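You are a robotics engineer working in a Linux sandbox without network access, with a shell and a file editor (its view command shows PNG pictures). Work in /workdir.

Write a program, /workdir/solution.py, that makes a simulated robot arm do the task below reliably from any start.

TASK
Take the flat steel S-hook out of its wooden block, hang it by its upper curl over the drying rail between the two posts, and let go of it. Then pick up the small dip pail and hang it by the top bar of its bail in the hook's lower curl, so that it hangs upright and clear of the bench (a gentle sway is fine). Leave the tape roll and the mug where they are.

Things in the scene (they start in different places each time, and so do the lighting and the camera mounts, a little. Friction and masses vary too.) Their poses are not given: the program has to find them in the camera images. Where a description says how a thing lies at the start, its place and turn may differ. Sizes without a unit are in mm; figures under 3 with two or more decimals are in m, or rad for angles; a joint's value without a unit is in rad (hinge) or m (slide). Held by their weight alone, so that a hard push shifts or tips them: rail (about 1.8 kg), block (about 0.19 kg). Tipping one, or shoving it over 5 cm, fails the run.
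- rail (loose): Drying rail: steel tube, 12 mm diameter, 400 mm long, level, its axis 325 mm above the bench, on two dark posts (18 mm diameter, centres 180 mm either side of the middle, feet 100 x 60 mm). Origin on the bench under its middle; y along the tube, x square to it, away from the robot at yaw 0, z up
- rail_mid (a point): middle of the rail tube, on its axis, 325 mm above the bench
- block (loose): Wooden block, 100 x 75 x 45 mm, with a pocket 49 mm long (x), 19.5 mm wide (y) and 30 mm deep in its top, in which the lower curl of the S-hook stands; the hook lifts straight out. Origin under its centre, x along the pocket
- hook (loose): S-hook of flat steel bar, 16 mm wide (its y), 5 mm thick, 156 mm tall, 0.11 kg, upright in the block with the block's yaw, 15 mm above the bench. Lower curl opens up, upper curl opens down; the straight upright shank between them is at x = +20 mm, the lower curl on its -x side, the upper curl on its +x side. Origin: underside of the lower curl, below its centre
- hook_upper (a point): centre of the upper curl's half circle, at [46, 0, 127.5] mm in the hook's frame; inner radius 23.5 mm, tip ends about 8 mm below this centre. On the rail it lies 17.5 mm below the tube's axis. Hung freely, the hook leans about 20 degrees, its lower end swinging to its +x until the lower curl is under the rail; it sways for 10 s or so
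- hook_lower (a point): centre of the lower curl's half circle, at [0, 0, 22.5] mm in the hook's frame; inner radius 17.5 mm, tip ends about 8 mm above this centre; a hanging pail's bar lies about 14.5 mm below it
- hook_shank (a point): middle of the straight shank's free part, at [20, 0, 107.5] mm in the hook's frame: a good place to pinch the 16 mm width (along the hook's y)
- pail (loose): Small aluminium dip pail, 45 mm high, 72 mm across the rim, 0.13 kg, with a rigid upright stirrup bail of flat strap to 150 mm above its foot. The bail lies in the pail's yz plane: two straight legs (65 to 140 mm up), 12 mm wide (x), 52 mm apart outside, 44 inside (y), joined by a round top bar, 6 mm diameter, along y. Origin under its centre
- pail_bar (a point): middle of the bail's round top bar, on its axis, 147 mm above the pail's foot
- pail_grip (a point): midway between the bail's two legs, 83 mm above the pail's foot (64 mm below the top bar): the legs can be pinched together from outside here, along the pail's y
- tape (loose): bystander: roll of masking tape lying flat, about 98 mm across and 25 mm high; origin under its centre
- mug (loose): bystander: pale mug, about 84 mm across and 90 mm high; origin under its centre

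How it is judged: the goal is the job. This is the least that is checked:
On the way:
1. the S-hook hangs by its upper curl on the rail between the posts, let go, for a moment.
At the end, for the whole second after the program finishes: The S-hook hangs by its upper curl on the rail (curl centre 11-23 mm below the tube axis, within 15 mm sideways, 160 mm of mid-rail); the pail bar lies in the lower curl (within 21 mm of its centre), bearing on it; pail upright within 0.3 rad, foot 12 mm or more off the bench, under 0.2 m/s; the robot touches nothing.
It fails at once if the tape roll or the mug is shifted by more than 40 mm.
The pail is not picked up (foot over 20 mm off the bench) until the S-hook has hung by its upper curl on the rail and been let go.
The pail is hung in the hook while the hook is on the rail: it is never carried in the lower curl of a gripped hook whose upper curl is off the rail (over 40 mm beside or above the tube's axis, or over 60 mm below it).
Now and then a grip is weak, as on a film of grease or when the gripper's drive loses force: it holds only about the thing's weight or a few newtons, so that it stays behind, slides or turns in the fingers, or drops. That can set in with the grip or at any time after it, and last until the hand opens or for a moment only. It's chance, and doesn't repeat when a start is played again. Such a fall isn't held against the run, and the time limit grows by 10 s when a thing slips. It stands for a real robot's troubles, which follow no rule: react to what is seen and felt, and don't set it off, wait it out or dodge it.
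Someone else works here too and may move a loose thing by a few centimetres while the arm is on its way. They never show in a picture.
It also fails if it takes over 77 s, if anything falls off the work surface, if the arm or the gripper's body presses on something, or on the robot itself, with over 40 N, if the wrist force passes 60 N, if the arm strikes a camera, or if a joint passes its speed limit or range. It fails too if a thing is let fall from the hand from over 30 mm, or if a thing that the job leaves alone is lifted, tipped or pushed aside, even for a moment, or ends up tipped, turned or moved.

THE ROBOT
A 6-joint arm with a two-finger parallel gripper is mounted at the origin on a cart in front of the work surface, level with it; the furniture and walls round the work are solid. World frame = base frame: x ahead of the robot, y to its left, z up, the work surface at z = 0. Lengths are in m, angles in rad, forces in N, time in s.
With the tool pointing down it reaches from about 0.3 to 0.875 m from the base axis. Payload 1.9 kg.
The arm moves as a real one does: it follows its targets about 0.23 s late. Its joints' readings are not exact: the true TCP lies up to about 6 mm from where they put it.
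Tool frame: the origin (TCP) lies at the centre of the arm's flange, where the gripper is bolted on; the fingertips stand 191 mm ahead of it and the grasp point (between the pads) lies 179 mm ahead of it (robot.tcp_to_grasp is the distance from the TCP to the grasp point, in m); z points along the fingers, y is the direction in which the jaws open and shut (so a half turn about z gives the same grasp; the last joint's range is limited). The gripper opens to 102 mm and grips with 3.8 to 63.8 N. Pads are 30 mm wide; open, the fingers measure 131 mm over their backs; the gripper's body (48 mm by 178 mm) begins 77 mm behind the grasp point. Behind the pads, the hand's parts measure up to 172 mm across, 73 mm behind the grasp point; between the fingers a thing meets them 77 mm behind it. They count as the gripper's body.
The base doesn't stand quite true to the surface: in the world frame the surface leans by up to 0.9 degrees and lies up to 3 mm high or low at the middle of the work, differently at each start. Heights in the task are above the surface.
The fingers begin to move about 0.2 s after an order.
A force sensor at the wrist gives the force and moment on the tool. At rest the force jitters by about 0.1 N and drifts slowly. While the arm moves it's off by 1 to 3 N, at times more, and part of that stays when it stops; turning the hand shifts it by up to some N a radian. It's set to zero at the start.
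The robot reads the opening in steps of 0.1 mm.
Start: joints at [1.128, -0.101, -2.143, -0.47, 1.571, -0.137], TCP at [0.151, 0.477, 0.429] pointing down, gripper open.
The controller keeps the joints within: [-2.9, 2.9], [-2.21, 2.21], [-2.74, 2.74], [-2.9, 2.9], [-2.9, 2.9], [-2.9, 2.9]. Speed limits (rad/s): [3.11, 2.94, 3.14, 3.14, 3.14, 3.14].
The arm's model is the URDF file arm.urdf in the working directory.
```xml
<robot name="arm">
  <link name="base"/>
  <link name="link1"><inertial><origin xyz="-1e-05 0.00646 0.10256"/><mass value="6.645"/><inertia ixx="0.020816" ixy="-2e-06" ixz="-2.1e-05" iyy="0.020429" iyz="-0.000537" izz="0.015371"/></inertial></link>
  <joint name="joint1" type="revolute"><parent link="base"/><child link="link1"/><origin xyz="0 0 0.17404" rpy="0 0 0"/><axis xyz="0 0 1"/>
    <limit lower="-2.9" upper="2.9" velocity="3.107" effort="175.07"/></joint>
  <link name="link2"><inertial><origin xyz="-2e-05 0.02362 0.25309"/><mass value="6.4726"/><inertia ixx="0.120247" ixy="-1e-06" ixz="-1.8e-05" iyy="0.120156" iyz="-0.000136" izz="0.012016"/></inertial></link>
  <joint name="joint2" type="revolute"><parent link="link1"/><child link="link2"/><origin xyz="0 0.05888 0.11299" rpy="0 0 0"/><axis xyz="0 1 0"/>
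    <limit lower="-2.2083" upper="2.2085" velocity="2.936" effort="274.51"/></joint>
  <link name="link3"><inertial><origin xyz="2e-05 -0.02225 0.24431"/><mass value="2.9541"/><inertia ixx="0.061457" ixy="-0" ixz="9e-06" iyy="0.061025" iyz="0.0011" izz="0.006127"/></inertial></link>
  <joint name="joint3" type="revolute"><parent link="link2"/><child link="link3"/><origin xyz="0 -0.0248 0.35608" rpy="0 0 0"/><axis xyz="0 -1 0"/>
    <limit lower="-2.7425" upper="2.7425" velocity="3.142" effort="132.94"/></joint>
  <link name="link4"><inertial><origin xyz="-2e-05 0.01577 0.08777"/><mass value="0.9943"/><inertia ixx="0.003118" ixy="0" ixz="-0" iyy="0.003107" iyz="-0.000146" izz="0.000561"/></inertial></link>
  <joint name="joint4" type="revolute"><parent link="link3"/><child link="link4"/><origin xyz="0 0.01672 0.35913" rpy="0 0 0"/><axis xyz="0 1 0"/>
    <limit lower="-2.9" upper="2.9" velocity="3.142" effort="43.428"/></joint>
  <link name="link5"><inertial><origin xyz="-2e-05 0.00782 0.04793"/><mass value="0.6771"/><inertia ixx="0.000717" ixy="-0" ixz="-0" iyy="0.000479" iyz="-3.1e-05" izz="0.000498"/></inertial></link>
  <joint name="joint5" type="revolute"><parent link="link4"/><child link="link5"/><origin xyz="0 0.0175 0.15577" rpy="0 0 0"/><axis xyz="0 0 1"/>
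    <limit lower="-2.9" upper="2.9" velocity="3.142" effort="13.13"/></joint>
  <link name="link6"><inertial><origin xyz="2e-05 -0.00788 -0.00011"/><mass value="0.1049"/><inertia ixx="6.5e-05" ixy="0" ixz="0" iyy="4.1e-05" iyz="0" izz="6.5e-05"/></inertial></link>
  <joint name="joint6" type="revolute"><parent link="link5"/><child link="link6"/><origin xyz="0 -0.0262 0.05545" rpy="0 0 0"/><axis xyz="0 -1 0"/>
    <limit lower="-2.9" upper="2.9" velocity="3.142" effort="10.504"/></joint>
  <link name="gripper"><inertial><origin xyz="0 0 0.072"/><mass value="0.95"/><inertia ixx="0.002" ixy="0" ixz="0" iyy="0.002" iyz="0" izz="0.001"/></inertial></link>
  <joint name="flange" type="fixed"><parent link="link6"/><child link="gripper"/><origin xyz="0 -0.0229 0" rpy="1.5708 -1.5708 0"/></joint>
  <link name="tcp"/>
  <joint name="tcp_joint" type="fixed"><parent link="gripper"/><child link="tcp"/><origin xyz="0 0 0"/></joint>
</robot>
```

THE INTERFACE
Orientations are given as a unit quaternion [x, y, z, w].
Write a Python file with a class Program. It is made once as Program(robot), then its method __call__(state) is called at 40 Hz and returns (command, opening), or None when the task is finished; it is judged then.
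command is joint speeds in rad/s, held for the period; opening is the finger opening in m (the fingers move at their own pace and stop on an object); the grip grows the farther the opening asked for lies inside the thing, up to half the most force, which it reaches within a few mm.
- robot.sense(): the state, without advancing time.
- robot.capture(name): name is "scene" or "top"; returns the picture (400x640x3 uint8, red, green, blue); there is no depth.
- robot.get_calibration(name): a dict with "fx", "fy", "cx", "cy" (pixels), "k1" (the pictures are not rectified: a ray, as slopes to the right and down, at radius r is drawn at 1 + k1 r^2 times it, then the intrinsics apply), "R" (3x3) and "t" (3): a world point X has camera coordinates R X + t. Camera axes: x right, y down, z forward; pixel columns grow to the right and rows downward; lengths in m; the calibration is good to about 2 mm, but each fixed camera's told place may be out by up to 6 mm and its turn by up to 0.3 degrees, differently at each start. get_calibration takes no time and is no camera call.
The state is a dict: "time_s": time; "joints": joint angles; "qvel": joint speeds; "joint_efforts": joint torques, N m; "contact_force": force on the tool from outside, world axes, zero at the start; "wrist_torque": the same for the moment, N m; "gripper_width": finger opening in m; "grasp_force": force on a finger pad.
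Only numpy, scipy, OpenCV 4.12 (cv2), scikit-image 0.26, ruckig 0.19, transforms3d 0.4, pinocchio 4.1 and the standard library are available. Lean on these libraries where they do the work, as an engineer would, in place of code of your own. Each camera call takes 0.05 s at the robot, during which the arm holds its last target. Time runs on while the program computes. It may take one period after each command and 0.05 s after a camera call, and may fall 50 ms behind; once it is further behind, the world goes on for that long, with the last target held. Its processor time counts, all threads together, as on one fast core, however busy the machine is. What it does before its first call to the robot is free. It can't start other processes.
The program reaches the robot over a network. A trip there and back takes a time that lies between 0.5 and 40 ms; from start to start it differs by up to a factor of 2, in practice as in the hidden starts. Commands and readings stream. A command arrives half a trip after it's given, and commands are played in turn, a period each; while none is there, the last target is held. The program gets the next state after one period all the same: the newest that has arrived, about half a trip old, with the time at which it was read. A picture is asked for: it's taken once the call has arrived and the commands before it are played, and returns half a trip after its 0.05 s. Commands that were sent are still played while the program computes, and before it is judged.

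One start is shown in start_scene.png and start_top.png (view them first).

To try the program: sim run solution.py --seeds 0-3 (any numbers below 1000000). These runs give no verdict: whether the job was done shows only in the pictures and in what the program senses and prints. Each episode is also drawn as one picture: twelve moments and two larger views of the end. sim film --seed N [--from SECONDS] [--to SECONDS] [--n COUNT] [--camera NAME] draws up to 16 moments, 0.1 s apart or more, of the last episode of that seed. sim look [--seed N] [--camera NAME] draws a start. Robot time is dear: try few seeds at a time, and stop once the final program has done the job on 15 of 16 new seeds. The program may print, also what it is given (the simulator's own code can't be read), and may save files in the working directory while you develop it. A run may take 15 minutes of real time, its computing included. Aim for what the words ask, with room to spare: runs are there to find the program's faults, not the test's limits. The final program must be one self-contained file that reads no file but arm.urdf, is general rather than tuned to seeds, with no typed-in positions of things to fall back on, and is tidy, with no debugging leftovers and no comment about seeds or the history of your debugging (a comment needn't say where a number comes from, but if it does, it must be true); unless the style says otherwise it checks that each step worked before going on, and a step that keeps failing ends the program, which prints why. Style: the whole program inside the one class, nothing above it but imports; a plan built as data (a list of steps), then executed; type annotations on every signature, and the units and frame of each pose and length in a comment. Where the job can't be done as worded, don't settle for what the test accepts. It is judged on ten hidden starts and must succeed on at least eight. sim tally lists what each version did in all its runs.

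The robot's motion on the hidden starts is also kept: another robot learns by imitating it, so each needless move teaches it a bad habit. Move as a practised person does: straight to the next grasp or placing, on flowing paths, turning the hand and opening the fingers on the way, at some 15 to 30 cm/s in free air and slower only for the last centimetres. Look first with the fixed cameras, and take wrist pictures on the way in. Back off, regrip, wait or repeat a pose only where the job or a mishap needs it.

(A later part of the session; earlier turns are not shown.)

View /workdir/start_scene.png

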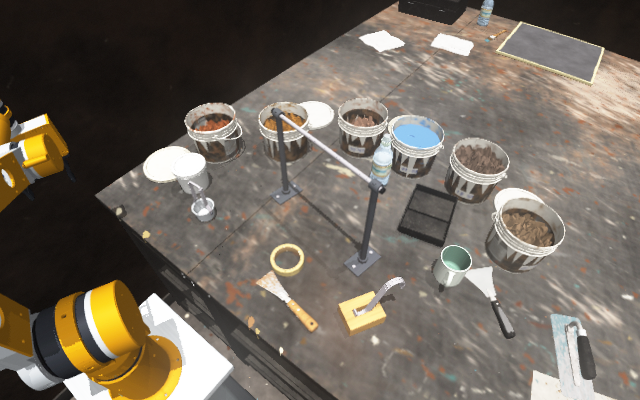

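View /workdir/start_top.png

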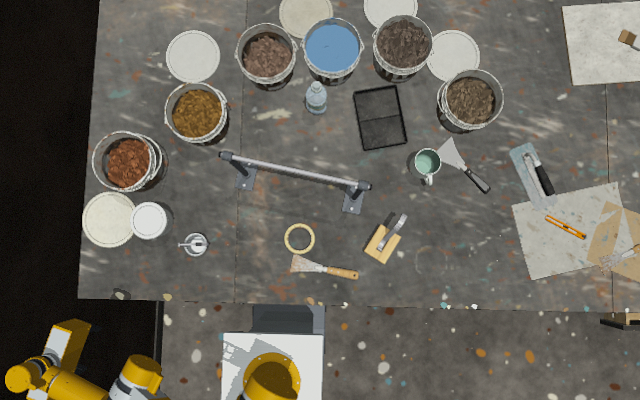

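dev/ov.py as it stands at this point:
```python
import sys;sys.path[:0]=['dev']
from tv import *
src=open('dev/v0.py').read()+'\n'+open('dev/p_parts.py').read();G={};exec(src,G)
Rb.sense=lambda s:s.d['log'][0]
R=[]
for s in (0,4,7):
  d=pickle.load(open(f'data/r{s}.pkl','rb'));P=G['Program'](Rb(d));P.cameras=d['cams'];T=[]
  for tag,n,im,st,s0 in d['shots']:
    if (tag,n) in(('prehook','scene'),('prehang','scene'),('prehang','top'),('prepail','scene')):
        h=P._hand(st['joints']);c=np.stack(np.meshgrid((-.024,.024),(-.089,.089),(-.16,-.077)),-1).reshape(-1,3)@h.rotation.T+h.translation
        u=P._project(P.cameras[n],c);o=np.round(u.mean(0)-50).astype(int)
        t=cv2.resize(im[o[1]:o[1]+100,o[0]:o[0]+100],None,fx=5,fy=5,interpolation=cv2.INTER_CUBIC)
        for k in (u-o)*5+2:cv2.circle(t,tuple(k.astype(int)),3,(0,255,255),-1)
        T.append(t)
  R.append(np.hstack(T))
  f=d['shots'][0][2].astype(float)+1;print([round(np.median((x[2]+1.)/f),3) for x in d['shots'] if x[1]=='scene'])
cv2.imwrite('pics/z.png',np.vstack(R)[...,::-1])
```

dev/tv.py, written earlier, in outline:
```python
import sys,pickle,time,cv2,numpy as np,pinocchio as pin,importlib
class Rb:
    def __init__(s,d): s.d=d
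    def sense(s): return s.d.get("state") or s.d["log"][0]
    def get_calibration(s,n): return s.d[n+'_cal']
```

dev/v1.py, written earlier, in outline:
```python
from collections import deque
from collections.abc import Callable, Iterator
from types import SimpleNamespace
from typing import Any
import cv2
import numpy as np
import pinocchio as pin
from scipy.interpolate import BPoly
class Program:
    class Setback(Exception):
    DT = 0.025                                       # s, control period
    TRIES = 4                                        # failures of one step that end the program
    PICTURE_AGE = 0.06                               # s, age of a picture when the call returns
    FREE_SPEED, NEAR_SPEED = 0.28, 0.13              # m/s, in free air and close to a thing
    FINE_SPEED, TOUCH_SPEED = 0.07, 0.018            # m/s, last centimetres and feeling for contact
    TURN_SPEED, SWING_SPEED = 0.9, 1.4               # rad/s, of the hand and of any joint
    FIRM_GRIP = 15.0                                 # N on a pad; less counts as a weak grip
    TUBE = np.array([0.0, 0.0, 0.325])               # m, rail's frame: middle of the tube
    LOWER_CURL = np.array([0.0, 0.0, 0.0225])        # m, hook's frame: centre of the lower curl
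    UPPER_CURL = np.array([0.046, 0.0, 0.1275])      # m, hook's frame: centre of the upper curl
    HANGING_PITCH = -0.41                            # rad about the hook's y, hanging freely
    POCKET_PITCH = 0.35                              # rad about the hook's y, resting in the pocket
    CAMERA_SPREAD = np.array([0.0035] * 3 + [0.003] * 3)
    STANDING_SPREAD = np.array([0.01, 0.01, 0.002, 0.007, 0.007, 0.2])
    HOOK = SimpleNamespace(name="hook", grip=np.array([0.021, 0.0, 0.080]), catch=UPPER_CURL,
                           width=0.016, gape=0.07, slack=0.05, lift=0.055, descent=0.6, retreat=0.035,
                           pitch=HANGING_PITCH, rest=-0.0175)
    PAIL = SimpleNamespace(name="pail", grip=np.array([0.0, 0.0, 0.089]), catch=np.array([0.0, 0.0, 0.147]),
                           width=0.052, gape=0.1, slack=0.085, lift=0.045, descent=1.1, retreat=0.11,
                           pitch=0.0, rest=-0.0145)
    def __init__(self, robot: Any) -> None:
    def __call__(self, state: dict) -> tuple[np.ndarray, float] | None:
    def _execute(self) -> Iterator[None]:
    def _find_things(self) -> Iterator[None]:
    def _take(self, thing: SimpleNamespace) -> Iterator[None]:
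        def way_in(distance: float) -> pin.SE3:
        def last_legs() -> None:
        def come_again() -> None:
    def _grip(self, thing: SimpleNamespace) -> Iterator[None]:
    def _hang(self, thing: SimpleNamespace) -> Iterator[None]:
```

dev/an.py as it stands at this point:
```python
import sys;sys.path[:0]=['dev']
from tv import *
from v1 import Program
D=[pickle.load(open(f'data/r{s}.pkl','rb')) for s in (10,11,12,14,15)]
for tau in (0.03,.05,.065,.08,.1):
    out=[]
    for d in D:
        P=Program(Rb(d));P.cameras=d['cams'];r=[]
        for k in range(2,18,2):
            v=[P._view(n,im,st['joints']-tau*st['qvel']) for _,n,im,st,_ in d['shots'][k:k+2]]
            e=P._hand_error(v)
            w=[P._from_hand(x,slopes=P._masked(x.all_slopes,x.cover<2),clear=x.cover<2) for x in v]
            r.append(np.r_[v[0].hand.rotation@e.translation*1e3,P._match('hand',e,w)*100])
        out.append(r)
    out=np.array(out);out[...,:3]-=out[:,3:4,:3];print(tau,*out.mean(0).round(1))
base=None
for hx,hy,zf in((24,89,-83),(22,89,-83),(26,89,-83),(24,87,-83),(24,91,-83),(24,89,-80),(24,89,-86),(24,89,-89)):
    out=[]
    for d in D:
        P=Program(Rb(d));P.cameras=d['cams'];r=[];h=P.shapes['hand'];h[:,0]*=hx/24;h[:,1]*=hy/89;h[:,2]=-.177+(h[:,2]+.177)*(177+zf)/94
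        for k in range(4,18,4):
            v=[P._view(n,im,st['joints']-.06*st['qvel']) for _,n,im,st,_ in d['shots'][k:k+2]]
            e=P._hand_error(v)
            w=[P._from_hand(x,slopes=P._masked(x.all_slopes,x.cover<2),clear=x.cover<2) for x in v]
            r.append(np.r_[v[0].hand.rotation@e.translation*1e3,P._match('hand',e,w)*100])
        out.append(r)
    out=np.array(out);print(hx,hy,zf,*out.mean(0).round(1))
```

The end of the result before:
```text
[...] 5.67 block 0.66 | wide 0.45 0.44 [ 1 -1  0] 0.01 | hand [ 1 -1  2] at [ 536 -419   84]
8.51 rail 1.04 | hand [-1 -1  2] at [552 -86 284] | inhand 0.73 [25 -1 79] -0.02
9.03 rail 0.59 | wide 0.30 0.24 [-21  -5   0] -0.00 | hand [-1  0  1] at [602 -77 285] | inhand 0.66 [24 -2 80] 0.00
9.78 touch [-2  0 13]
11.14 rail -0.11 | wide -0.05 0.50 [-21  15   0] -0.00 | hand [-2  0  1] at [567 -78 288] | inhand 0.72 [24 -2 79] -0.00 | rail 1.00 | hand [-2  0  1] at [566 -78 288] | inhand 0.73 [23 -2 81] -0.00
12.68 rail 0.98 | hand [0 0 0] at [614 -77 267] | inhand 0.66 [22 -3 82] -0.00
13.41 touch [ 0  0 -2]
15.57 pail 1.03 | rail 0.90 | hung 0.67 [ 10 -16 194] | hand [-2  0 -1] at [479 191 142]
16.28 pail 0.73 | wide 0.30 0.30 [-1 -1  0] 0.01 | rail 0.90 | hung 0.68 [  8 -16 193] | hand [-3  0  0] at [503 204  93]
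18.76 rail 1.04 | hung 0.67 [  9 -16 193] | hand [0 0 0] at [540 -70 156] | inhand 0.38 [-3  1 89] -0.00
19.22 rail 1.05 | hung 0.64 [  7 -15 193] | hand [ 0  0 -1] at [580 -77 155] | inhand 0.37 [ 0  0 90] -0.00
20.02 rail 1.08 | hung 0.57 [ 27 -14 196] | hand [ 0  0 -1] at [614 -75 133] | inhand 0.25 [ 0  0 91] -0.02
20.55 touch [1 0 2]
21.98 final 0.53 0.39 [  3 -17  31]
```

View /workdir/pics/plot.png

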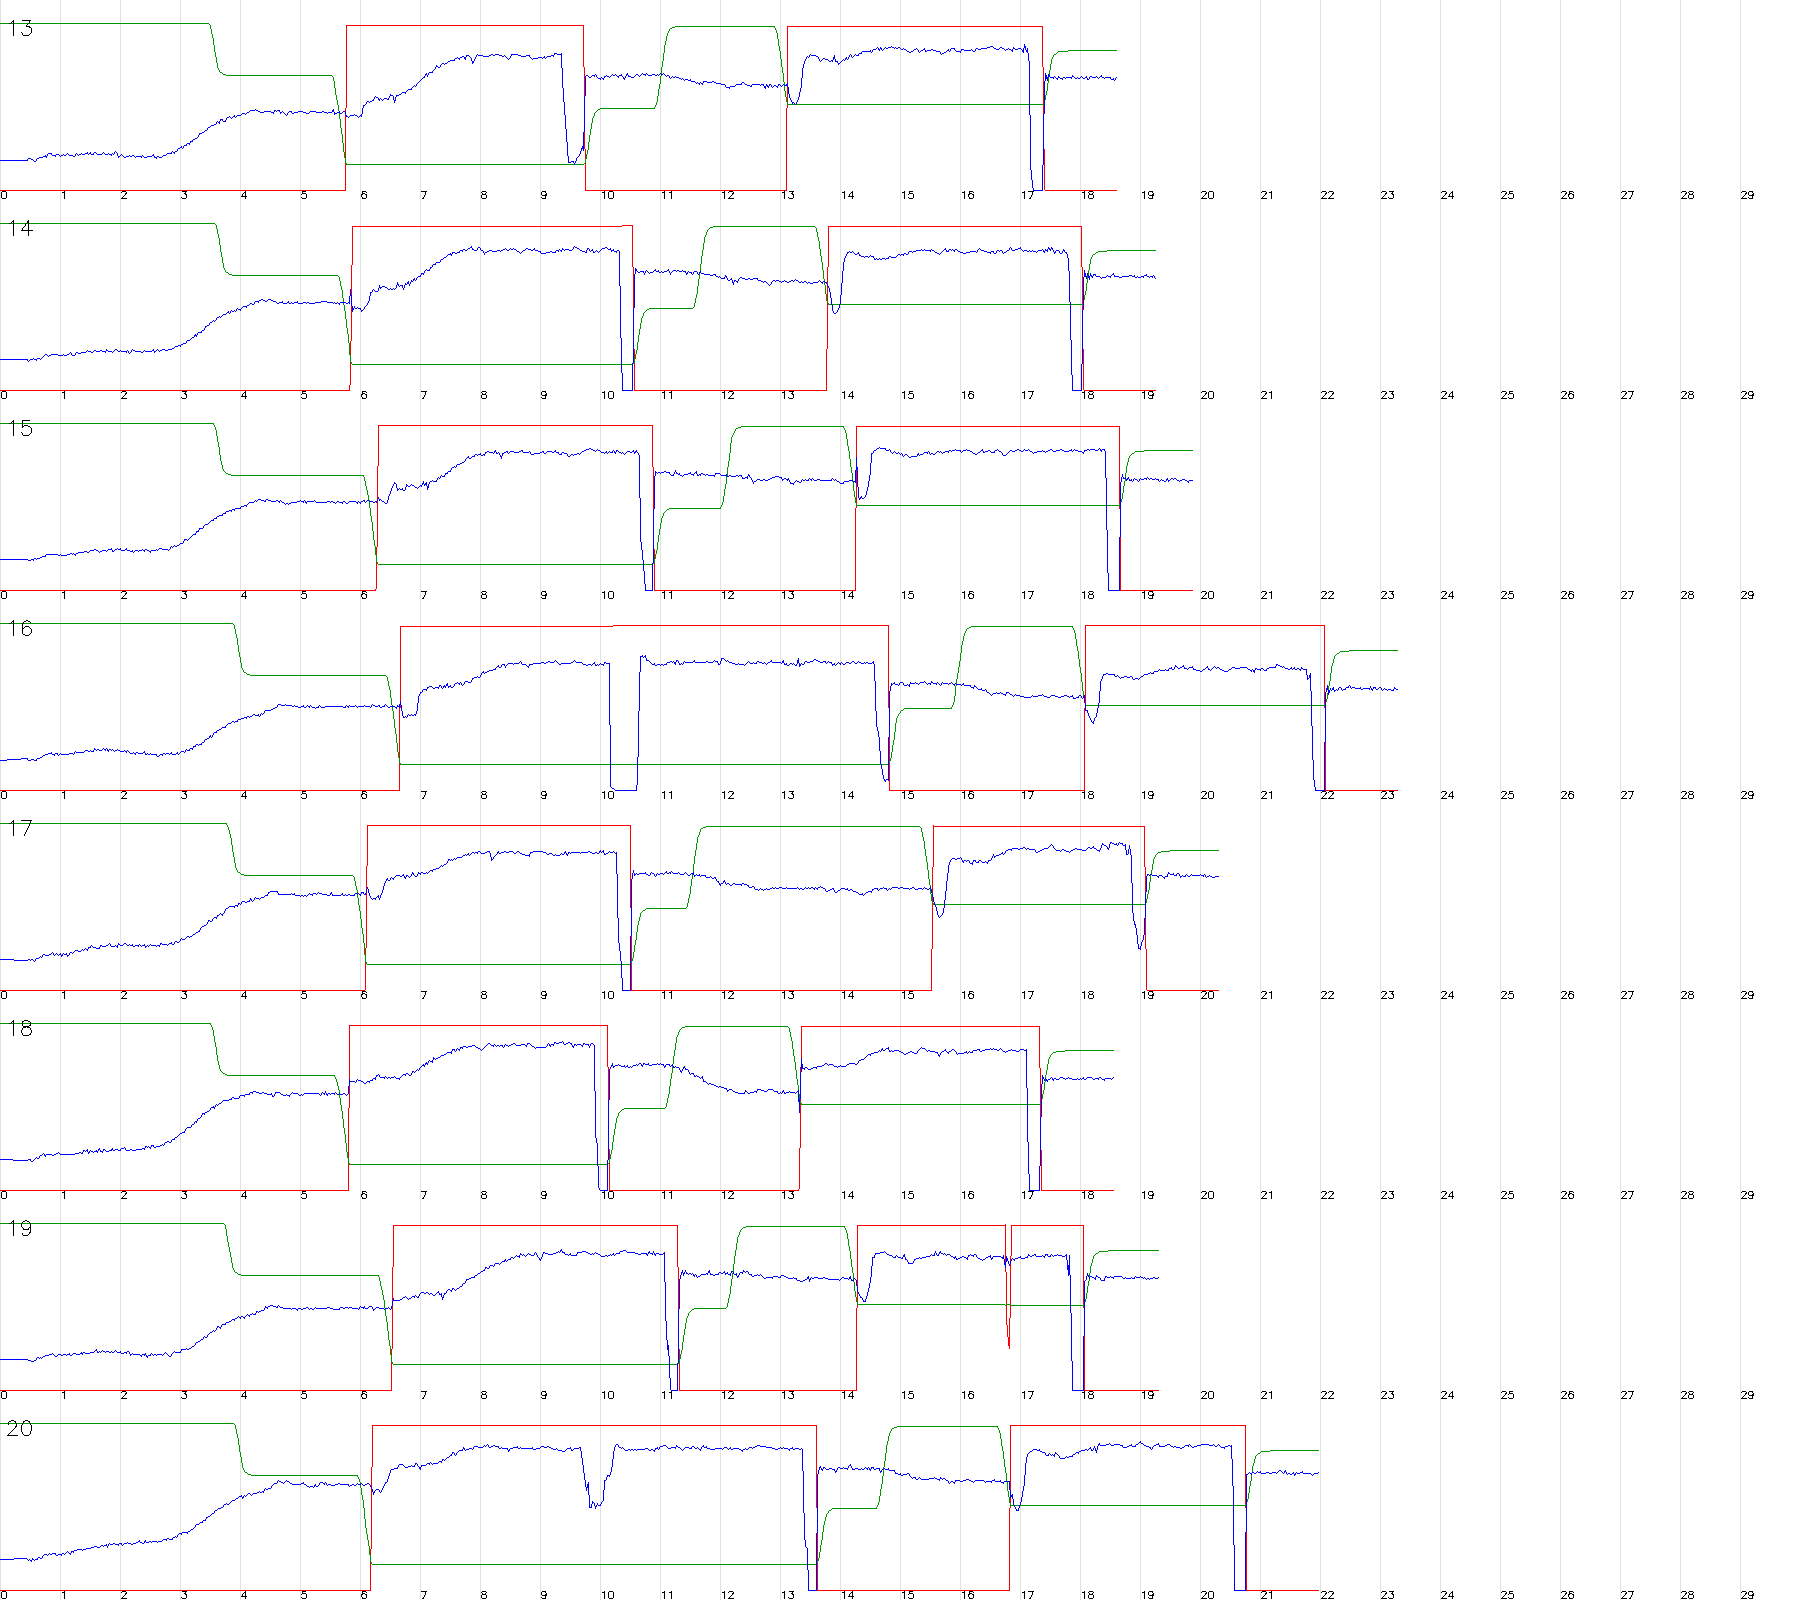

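```bash
cd /workdir; cat > dev/ov.py <<'E'
import sys,pickle,cv2,numpy as np
R=[]
for s in (16,17,20):
    d=pickle.load(open(f'data/r{s}.pkl','rb'))
    R.append(np.hstack([cv2.resize(im[105:215,310:390] if n=='scene' else im[120:230,270:350],None,fx=3,fy=3,interpolation=cv2.INTER_CUBIC) for tag,n,im,st,s0 in d['shots'][-8:]]))
cv2.imwrite('pics/z.png',np.vstack(R)[...,::-1])
E
python dev/ov.py
```

View /workdir/pics/z.png

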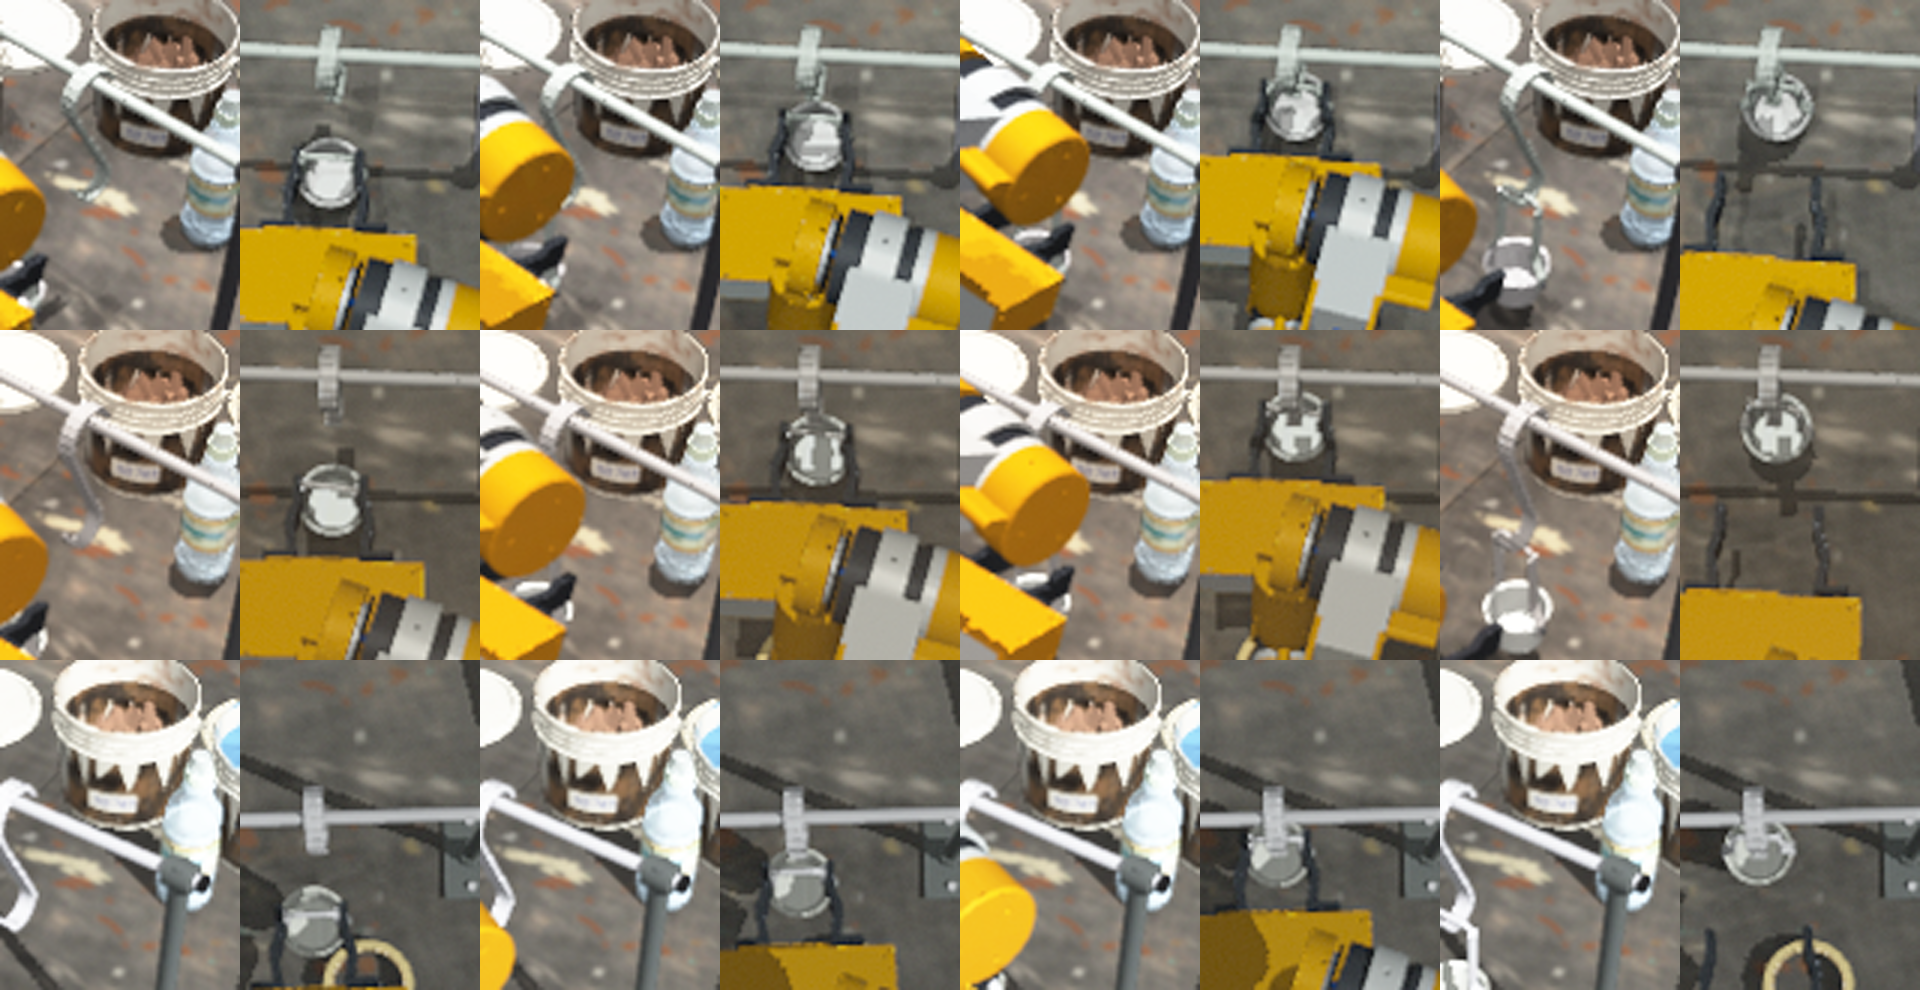

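```bash
cd /workdir; cat > dev/an.py <<'E'
import sys;sys.path[:0]=['dev']
from tv import *
from v1 import Program
T=[]
for s in range(13,21):
    d=pickle.load(open(f'data/r{s}.pkl','rb'));P=Program(Rb(d));P.cameras=d['cams'];p=P._pose
    mk=lambda k:[P._view(n,im,st['joints']-.06*st['qvel']) for _,n,im,st,_ in d['shots'][k:k+2]]
    P.first_views={v.name:v for v in mk(0)};n=len(d['shots']);row=[];print(s,end=' ')
    for k in(n-8,n-6):
        v=mk(k);P.hand_error=P._hand_error(v);h=v[0].hand*P.hand_error
        pose=p(h.translation-[0,0,.089],P._yaw(h))
        for dz in(0,.012,.025,.04):
            m,f=P._in_hand(P.PAIL,v[0].hand.actInv(p([0,0,dz])*pose),v)
            print(((v[0].hand*f).act(P.PAIL_BAR if 0 else P.PAIL.catch)-pose.act(P.PAIL.catch))[[0,2]].__mul__(1e3).round().astype(int),'%.2f'%m,end=' ')
        print('|',end=' ')
        row.append(tile(P,d['shots'][k][2],v[0],[('pail',pose)],h.translation,36,3))
    print();T.append(np.vstack(row))
cv2.imwrite('pics/z.png',np.hstack(T)[...,::-1])
E
python dev/an.py
```

View /workdir/pics/z.png

```text
13 [ 3 -1] 0.48 [ 3 -1] 0.48 [ 3 -3] 0.49 [ 3 -3] 0.49 | [ 2 -1] 0.44 [ 2 -1] 0.44 [ 2 -2] 0.44 [ 2 -3] 0.44 | 
14 [-1  0] 0.36 [-3 12] 0.34 [-3 19] 0.33 [-1 -2] 0.36 | [-1  0] 0.33 [-3 12] 0.31 [-4 16] 0.31 [-1 -2] 0.33 | 
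15 [0 0] 0.40 [-2 12] 0.39 [-3 19] 0.38 [ 0 -2] 0.40 | [0 0] 0.36 [-1  6] 0.35 [-3 19] 0.34 [0 4] 0.36 | 
16 [0 0] 0.41 [0 0] 0.41 [-2 18] 0.38 [ 1 -2] 0.41 | [ 1 -4] 0.35 [-1  9] 0.31 [-3 18] 0.31 [ 1 -3] 0.35 | 
17 [-2  3] 0.38 [-3  8] 0.38 [-3  9] 0.38 [-2  4] 0.38 | [ 9 -1] 0.33 [ 7 11] 0.31 [ 5 24] 0.30 [10 -6] 0.34 | 
18 [0 1] 0.49 [0 3] 0.49 [0 2] 0.49 [0 2] 0.49 | [1 0] 0.51 [0 2] 0.50 [0 3] 0.49 [0 3] 0.49 | 
19 [ 0 -2] 0.51 [ 0 -2] 0.51 [ 1 -3] 0.51 [ 0 -1] 0.51 | [ 2 -2] 0.49 [ 2 -2] 0.49 [ 2 -3] 0.49 [ 2 -1] 0.48 | 
20 [-1  0] 0.38 [-1 12] 0.35 [-1 13] 0.35 [-1  4] 0.37 | [0 0] 0.37 [-1  9] 0.37 [-3 28] 0.35 [-4 37] 0.33 |
```

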